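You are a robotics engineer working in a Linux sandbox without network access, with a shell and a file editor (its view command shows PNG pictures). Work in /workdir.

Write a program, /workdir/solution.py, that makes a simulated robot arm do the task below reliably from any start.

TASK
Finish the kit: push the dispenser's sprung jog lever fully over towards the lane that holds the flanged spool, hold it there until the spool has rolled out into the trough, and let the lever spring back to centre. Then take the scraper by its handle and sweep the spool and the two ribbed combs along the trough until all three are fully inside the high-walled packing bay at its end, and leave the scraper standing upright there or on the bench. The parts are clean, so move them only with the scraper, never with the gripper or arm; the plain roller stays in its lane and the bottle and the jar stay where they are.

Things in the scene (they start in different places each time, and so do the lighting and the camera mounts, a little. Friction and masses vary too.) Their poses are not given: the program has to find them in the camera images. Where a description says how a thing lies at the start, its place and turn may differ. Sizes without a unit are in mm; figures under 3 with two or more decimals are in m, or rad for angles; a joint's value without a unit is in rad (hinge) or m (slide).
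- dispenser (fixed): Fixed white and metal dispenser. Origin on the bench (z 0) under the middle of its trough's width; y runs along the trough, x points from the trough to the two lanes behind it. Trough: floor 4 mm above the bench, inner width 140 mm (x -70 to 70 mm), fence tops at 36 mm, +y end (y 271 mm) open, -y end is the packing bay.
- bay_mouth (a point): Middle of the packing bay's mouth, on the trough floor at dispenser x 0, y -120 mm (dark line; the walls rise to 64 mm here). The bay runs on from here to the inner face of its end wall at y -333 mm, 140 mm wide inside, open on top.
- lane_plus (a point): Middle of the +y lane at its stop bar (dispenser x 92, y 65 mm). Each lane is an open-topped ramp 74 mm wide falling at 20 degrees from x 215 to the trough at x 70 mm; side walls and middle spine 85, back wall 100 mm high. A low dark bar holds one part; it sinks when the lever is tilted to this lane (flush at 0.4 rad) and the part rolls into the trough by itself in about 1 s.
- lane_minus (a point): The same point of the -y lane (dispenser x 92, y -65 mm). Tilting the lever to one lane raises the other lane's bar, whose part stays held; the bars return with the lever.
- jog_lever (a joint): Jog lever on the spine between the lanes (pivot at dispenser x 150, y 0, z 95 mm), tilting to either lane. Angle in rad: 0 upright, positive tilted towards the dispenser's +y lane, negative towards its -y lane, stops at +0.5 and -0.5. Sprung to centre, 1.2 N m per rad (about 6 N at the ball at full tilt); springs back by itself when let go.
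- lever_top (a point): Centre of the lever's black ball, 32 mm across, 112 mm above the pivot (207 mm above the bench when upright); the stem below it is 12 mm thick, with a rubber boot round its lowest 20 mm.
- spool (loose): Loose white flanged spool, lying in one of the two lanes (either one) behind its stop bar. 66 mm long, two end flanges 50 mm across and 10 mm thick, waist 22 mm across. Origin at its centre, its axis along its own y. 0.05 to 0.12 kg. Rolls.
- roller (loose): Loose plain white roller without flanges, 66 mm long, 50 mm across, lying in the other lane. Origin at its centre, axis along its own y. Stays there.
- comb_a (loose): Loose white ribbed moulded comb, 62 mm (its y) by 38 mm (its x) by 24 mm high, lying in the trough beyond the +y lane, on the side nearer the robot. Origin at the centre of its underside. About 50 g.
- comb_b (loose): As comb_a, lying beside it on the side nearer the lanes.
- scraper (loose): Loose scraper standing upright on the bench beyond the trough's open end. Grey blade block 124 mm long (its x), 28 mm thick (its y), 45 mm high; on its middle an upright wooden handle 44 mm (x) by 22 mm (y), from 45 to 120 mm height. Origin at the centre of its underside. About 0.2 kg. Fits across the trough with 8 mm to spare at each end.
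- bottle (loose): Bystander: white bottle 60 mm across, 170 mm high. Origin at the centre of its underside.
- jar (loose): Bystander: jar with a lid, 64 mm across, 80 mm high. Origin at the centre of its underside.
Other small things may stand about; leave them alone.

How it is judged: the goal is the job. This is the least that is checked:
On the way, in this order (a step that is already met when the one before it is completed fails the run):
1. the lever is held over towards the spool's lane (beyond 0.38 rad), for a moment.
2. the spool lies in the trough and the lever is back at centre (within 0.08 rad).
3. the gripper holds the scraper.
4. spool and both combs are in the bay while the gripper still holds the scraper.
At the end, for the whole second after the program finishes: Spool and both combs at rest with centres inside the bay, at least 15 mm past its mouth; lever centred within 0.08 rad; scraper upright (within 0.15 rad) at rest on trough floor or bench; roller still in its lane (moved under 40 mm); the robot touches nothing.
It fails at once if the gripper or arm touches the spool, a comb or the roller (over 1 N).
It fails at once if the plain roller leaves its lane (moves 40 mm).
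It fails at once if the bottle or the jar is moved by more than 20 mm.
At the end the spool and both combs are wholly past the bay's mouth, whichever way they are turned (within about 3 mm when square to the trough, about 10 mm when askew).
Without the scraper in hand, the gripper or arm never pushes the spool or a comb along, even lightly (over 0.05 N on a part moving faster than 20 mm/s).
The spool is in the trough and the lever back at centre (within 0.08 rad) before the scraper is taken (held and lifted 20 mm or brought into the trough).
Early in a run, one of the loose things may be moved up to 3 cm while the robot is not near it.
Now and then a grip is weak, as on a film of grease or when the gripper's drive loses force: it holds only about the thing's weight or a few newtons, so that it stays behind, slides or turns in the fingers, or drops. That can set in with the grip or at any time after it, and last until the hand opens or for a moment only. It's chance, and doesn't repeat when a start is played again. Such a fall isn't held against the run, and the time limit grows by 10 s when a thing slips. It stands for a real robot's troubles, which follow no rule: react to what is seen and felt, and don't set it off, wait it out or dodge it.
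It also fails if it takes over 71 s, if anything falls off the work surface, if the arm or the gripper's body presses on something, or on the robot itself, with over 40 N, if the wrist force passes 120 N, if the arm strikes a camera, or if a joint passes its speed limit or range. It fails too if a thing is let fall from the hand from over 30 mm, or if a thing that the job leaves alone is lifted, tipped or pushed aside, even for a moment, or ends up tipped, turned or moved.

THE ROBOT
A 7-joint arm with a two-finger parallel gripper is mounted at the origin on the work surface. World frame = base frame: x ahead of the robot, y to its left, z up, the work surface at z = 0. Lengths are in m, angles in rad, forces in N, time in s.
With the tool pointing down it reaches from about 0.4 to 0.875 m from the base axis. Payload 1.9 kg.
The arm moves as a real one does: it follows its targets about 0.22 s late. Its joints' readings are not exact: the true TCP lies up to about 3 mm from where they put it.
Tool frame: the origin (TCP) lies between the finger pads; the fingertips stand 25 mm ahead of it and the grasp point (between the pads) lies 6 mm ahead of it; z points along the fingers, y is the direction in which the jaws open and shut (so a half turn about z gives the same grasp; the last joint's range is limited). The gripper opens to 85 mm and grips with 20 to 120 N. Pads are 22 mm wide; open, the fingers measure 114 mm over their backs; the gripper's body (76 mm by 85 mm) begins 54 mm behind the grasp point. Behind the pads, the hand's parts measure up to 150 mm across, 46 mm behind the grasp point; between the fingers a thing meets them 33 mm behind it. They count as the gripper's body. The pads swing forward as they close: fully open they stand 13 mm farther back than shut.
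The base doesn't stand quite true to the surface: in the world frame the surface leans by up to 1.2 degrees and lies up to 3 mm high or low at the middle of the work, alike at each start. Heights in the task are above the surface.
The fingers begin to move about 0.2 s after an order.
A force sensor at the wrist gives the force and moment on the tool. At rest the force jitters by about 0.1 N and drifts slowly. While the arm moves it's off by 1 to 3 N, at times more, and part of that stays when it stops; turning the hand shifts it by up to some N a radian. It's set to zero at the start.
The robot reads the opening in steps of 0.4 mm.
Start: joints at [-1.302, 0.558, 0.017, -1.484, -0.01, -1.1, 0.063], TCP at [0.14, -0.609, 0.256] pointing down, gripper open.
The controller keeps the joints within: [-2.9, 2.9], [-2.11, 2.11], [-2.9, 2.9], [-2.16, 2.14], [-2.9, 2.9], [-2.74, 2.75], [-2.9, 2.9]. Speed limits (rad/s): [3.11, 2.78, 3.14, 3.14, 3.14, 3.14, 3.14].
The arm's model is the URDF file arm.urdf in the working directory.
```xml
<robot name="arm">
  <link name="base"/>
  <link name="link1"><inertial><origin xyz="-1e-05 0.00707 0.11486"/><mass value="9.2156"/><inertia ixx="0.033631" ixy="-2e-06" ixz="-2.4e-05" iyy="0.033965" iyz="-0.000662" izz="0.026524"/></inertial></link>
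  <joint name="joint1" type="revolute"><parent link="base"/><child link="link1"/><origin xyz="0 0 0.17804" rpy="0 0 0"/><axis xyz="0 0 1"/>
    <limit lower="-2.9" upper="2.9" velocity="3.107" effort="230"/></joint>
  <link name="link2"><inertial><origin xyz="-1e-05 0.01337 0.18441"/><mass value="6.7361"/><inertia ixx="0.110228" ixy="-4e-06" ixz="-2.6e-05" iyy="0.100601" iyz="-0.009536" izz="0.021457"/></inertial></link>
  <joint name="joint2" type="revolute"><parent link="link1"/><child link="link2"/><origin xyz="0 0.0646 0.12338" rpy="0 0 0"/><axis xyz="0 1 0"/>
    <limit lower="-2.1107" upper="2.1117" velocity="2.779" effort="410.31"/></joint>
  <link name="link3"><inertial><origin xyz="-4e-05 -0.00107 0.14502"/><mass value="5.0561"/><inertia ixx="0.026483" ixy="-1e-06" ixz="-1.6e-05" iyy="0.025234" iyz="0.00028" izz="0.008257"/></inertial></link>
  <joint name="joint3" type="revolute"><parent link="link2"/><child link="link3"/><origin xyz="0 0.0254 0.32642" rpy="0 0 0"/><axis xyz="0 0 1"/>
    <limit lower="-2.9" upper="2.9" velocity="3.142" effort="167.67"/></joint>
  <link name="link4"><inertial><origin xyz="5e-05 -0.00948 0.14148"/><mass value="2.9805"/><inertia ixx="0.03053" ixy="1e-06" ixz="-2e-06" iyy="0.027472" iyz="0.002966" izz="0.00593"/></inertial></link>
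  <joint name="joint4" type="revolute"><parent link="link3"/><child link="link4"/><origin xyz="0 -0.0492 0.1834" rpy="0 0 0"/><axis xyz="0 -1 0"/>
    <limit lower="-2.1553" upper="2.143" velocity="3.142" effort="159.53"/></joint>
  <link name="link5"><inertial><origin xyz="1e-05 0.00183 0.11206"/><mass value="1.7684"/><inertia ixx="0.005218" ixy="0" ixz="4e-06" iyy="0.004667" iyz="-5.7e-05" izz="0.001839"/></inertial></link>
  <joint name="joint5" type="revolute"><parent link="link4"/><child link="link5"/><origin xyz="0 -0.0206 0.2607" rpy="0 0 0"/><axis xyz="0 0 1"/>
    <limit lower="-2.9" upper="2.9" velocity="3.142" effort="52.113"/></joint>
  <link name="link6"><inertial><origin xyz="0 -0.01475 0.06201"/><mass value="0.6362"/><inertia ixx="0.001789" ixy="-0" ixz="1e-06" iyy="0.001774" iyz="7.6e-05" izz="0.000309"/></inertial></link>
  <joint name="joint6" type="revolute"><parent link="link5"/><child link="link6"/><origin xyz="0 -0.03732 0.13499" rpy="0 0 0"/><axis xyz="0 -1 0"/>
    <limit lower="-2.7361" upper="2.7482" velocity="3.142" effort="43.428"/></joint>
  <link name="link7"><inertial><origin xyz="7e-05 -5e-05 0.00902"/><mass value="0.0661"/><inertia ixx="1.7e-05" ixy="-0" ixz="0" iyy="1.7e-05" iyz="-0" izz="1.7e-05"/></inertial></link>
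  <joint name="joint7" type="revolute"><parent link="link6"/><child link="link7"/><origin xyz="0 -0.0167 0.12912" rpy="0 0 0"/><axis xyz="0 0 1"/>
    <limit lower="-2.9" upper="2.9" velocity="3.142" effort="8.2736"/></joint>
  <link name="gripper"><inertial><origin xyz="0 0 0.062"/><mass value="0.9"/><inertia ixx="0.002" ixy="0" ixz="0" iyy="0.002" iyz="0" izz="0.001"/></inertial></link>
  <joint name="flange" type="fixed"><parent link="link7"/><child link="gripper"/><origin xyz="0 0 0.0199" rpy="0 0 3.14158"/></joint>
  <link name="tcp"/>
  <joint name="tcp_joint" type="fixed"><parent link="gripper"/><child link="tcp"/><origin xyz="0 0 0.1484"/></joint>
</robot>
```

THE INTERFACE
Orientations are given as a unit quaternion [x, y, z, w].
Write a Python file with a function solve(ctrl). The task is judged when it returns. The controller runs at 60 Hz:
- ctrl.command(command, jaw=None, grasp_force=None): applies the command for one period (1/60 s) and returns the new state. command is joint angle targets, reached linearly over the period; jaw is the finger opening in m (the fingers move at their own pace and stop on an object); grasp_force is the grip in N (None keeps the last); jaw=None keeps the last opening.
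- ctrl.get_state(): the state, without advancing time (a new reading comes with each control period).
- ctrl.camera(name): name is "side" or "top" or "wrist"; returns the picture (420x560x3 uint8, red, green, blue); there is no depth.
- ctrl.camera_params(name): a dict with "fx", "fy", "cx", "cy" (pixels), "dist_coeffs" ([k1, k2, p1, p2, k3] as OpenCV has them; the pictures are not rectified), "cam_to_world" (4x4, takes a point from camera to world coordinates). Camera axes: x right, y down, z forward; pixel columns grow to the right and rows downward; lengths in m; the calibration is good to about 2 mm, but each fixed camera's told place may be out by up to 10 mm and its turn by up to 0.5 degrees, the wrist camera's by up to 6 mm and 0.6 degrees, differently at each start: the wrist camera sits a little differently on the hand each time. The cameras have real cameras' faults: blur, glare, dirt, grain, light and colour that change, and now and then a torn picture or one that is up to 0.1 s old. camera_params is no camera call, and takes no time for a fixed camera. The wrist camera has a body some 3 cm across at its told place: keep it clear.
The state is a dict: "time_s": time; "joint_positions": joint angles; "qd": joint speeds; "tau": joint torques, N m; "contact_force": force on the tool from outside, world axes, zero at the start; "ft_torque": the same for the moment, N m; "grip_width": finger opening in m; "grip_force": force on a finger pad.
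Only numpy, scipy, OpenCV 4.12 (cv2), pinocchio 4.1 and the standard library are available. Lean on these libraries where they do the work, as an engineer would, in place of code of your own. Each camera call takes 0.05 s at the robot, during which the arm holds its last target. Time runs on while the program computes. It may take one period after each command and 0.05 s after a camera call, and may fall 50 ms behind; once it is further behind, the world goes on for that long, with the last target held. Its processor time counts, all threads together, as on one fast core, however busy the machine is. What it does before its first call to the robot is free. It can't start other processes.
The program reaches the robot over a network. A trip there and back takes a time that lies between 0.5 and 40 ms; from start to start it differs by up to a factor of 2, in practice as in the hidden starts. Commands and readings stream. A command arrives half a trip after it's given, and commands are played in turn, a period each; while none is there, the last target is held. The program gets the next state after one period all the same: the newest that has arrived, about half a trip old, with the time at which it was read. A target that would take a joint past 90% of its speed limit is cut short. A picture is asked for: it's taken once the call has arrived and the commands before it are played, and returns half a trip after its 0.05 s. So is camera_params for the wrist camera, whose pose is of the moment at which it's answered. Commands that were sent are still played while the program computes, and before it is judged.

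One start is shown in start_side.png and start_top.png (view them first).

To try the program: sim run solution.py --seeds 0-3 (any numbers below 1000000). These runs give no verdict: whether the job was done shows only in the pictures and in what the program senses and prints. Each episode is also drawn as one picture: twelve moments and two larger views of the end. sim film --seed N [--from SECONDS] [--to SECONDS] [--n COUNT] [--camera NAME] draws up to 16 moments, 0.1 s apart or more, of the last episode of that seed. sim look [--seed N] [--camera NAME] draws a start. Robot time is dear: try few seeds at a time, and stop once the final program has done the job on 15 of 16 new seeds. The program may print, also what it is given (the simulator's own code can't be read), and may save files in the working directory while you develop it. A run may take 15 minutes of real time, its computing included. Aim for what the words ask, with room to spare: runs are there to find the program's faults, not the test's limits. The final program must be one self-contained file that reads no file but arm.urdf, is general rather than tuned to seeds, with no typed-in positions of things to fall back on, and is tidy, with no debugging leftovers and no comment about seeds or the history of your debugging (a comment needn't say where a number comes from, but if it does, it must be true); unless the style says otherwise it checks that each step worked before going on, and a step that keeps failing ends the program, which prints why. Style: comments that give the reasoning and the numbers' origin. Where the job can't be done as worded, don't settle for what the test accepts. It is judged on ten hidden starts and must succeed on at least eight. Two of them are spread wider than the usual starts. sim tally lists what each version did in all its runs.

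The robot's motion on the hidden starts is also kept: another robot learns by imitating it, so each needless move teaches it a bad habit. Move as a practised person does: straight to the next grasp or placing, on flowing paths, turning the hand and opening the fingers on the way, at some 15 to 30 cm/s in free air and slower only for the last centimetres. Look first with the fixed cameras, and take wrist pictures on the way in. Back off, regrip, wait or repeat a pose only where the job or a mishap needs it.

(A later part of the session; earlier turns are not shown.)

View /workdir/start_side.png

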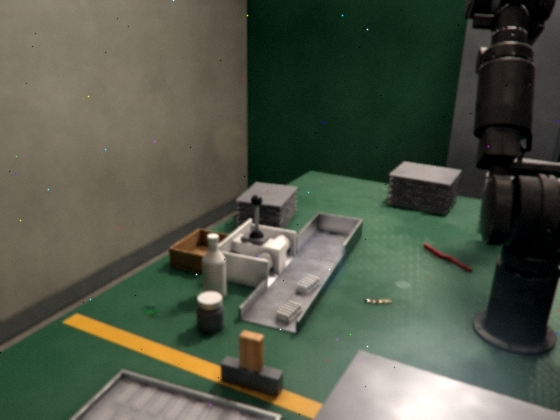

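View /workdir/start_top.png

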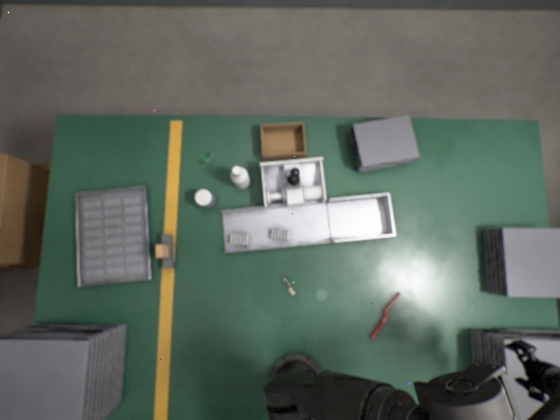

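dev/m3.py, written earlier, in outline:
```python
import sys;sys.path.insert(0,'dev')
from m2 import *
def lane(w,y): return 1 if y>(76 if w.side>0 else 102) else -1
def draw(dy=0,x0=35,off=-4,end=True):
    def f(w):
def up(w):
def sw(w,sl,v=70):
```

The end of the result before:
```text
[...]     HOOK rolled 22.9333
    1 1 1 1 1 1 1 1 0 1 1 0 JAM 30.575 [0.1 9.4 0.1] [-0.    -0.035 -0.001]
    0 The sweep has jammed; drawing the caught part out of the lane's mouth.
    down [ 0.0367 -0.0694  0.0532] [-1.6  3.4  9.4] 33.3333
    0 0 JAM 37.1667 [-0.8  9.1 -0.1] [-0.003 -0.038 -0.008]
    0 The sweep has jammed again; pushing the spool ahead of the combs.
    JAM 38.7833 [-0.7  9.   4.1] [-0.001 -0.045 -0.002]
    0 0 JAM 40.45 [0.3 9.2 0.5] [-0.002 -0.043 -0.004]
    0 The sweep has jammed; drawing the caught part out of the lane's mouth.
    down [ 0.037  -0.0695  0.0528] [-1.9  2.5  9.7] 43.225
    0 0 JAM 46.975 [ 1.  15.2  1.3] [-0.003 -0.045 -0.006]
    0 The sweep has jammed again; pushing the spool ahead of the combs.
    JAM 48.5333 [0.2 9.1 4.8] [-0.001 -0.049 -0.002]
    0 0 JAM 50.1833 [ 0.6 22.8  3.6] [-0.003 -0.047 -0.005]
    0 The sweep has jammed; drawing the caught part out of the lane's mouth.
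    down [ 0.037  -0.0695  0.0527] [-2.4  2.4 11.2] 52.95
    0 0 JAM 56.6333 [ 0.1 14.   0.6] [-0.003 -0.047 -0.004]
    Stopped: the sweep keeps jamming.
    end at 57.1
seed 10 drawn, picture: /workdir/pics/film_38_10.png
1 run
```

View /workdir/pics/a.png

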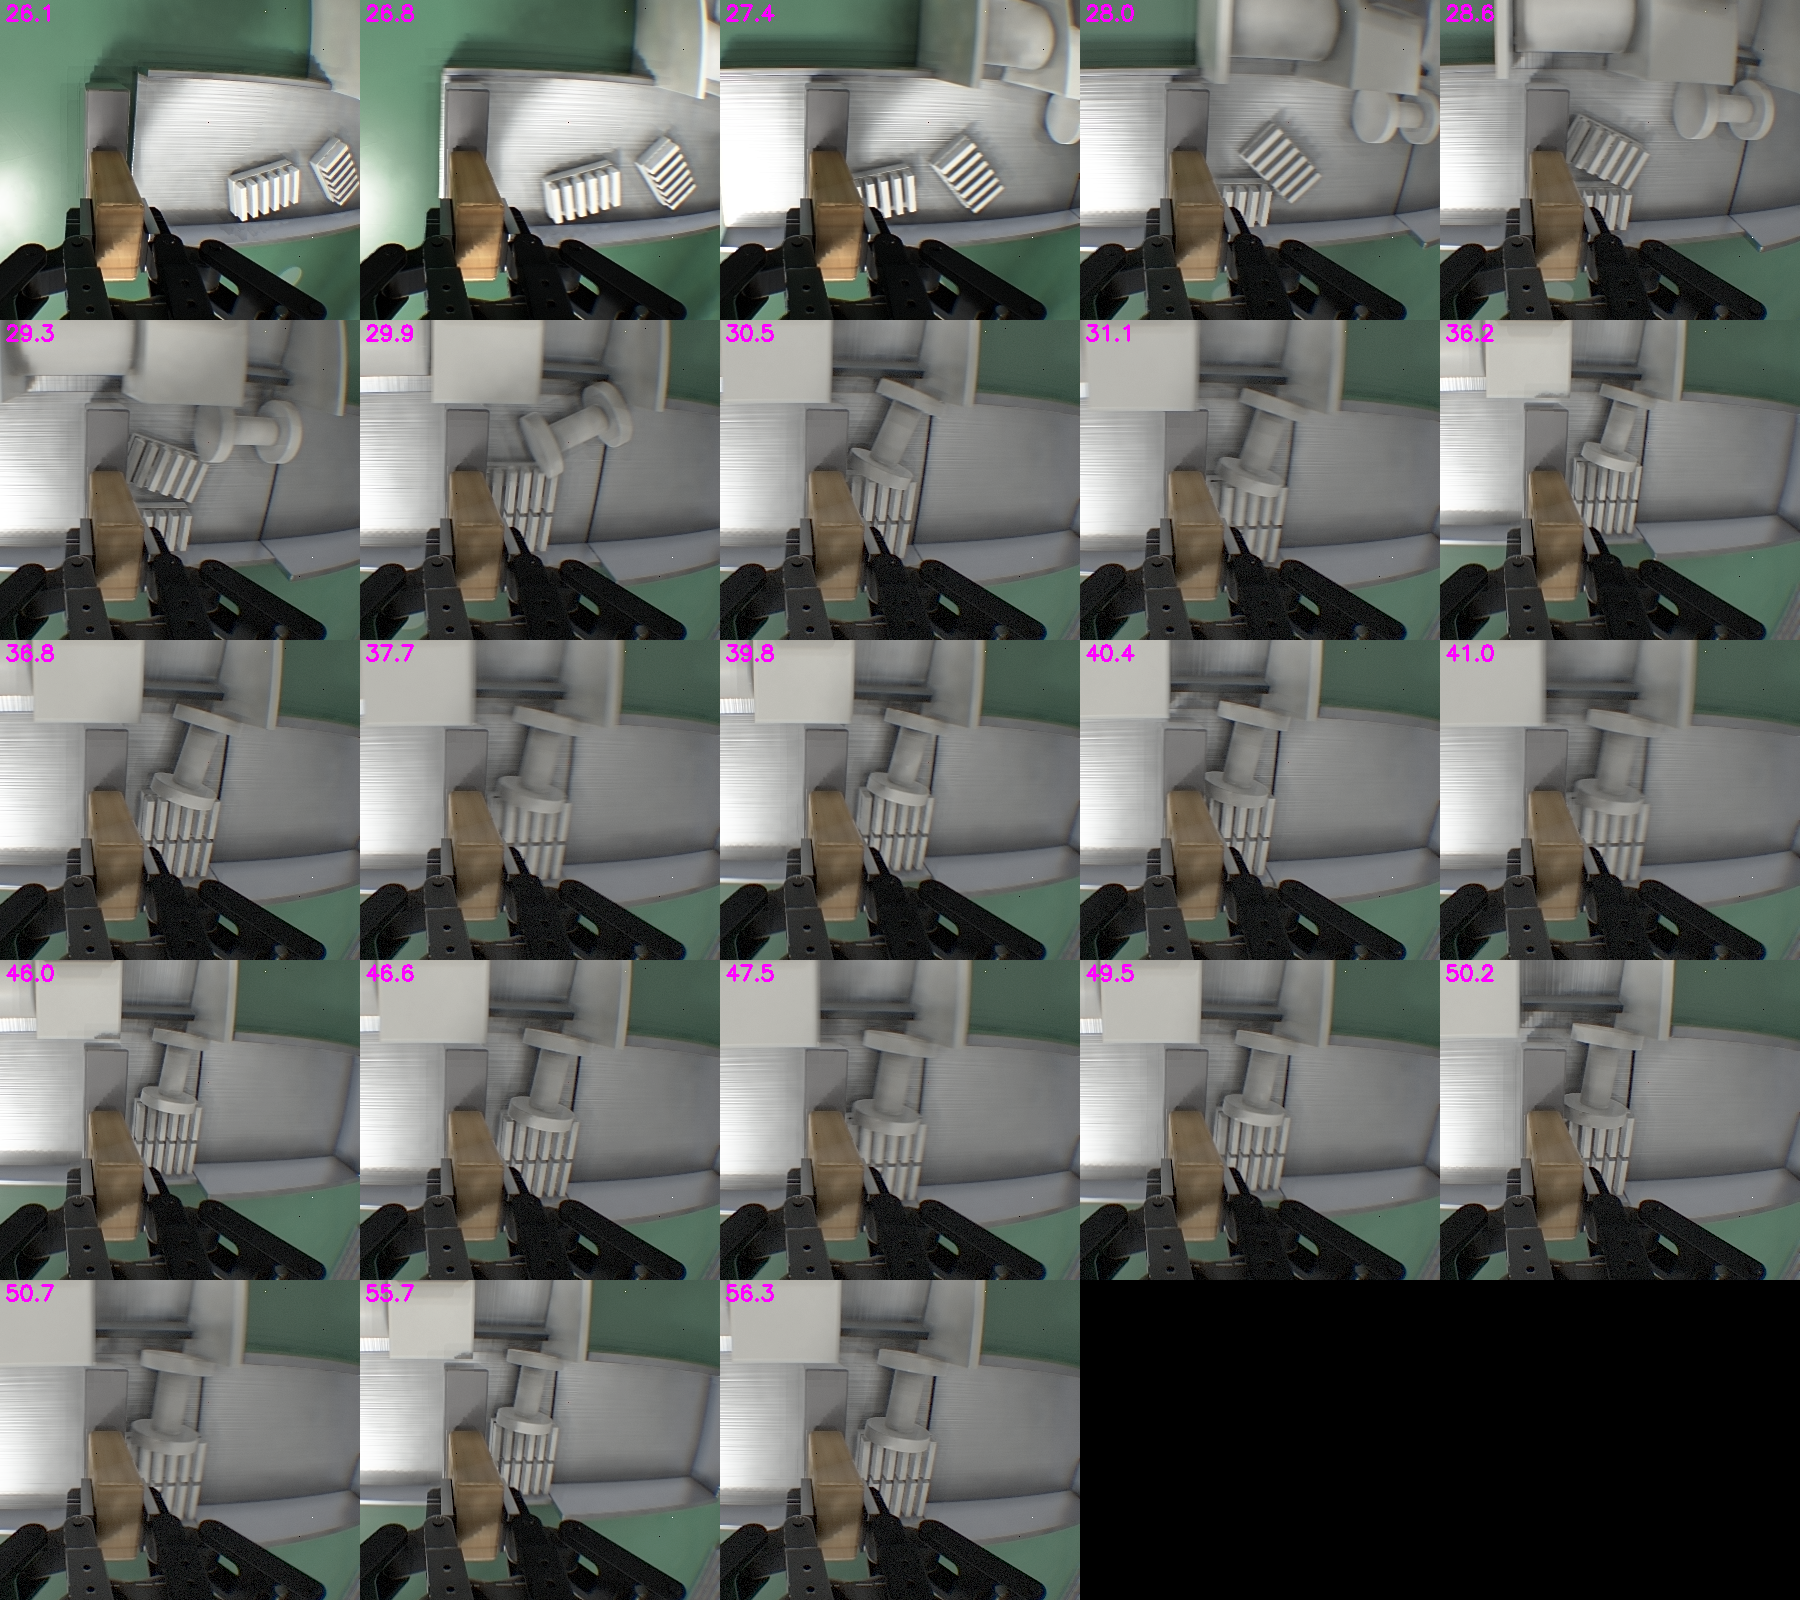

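```bash
cd /workdir; cat > dev/m4.py <<'E'
import sys;sys.path.insert(0,'dev')
from m3 import *
def rake(x,d=85):
    def f(w):
        y0=w.p[1]-getattr(w,'bk',0);y=y0+62+getattr(w,'ex',0);w.go(0,y,9,0,100,99);w.go(0,y,9,1.57);w.go(x,y,9,1.57);w.go(x,y0+48-d,9,1.57,50,14)
        w.go(x,y,9,1.57,150,99);w.go(0,y,9,1.57,100,99);w.go(0,y,9,0,100,99)
    return f
def both(a,b):
    def f(w): y0=w.p[1];a(w);w.bk=w.p[1]-y0;w.ex=20;b(w);w.bk=w.ex=0
    return f
d,D=draw(0,45),draw(22,45)
S={'d u d u':[d,up]*2,'D R52 D u':[D,rake(-52),D,up],'D R33 D u':[D,rake(-33),D,up],'D DR52 D u':[D,both(D,rake(-52)),D,up],'D DR33 D u':[D,both(D,rake(-33)),D,up],'D D DR52 D':[D,D,both(D,rake(-52)),D],'DR52 D D u':[both(D,rake(-52)),D,D,up]}
def f(a):
    seed,mode=a
    if mode=='staged':
        w=W(seed,-1);r=w.r;A=r.uniform(1.2,1.5);Y=r.uniform(-88,-76)
        for i,(X,Y,Z,A) in enumerate([(6.6+33*np.sin(A)+25*np.cos(A),-76,31,A),(-50.9,Y,16,0),(-12.7,Y,16,0)]): w.d.qpos[4+7*i:11+7*i]=[X/1e3,Y/1e3,Z/1e3+2e-4,np.cos(A/2),0,0,np.sin(A/2)]
        w.go(0,0,9,0,300,99)
    else: w=W(seed)
    if mode=='pro' and w.side<0 and w.part(0)[0]>38 and w.go(0,115,9,0,110): w.p[1]=101;d(w)
    if sweep(w,110): return
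    out=[]
    for seq in S.values():
        v=clone(w);k=9
        for i,act in enumerate(seq):
            act(v)
            if sweep(v): k=i;break
        out.append(k)
    return w.side,*out
if __name__=='__main__':
  with Pool(4) as P:
    for m,n in(('staged',60),('plain',600),('pro',600)):
        M=np.array([r for r in P.map(f,[(s,m) for s in range(n)],2) if r]);print(m,'jams +',(M[:,0]>0).sum(),'-',(M[:,0]<0).sum())
        for n,c in zip(S,M.T[1:]): print('  ',n,'left +',[int((c[M[:,0]>0]>i).sum()) for i in range(4)],'-',[int((c[M[:,0]<0]>i).sum()) for i in range(4)])
E
export OMP_NUM_THREADS=1; time timeout 1800 python -u dev/m4.py
```

```text
staged jams + 0 - 60
   d u d u left + [0, 0, 0, 0] - [60, 60, 60, 60]
   D R52 D u left + [0, 0, 0, 0] - [60, 56, 55, 55]
   D R33 D u left + [0, 0, 0, 0] - [60, 58, 55, 55]
   D DR52 D u left + [0, 0, 0, 0] - [60, 56, 54, 49]
   D DR33 D u left + [0, 0, 0, 0] - [60, 55, 53, 49]
   D D DR52 D left + [0, 0, 0, 0] - [60, 60, 56, 52]
   DR52 D D u left + [0, 0, 0, 0] - [56, 55, 55, 55]
plain jams + 49 - 53
   d u d u left + [15, 14, 8, 7] - [7, 6, 4, 4]
   D R52 D u left + [17, 16, 6, 5] - [7, 6, 1, 1]
   D R33 D u left + [17, 15, 6, 6] - [7, 7, 2, 1]
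   D DR52 D u left + [17, 13, 6, 5] - [7, 5, 4, 4]
   D DR33 D u left + [17, 12, 5, 3] - [7, 4, 4, 4]
   D D DR52 D left + [17, 10, 8, 4] - [7, 5, 4, 4]
   DR52 D D u left + [18, 6, 4, 2] - [10, 6, 3, 3]
pro jams + 49 - 9
   d u d u left + [15, 14, 8, 7] - [3, 3, 0, 0]
   D R52 D u left + [17, 16, 6, 5] - [3, 2, 0, 0]
   D R33 D u left + [17, 15, 6, 6] - [3, 3, 1, 1]
   D DR52 D u left + [17, 13, 6, 5] - [3, 1, 0, 0]
   D DR33 D u left + [17, 12, 5, 3] - [3, 1, 1, 1]
   D D DR52 D left + [17, 10, 8, 4] - [3, 2, 0, 0]
   DR52 D D u left + [18, 6, 4, 2] - [3, 1, 0, 0]

real	5m3.954s
user	19m50.058s
sys	0m0.251s
```

```bash
cd /workdir; cat > dev/m5.py <<'E'
import sys;sys.path.insert(0,'dev')
import m4
from m4 import *
def rakes(*xs):
    def f(w):
        y0=w.p[1]-getattr(w,'bk',0);y=y0+62+getattr(w,'ex',0);w.go(0,y,9,0,100,99);w.go(0,y,9,1.57)
        for x,d in xs: w.go(x,y,9,1.57);w.go(x,y0+48-d,9,1.57,50,14);w.go(x,y,9,1.57,150,99)
        w.go(0,y,9,1.57,100,99);w.go(0,y,9,0,100,99)
    return f
m4.S.clear()
for n,r in{'33,0':rakes((-33,95),(5,90)),'52,0':rakes((-52,95),(0,90)),'33,20':rakes((-33,95),(20,100)),'-12':rakes((-12,100)),'-12,10':rakes((-12,100),(12,90))}.items(): m4.S['D R'+n]=[D,r,D,up];m4.S['D DR'+n]=[D,both(D,r),D,up]
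if __name__=='__main__':
  with Pool(4) as P:
    for m,n in(('staged',40),('pro',900)):
        M=np.array([r for r in P.map(f,[(s,m) for s in range(n)],2) if r]);print(m,'jams',len(M))
        for n,c in zip(m4.S,M.T[1:]): print('  ',n,'left',[int((c>i).sum()) for i in range(4)])
E
export OMP_NUM_THREADS=1; time timeout 1800 python -u dev/m5.py
```

```text
staged jams 40
   D R33,0 left [40, 38, 37, 36]
   D DR33,0 left [40, 33, 30, 24]
   D R52,0 left [40, 39, 37, 36]
   D DR52,0 left [40, 35, 33, 32]
   D R33,20 left [40, 38, 37, 36]
   D DR33,20 left [40, 32, 25, 24]
   D R-12 left [40, 38, 37, 37]
   D DR-12 left [40, 39, 38, 36]
   D R-12,10 left [40, 38, 36, 36]
   D DR-12,10 left [40, 35, 31, 28]
pro jams 90
   D R33,0 left [27, 15, 6, 4]
   D DR33,0 left [27, 11, 5, 4]
   D R52,0 left [27, 18, 7, 6]
   D DR52,0 left [27, 12, 7, 6]
   D R33,20 left [27, 21, 6, 6]
   D DR33,20 left [27, 12, 8, 7]
   D R-12 left [27, 21, 5, 4]
   D DR-12 left [27, 10, 6, 5]
   D R-12,10 left [27, 19, 8, 7]
   D DR-12,10 left [27, 12, 6, 5]

real	4m39.277s
user	17m54.227s
sys	0m0.147s
```

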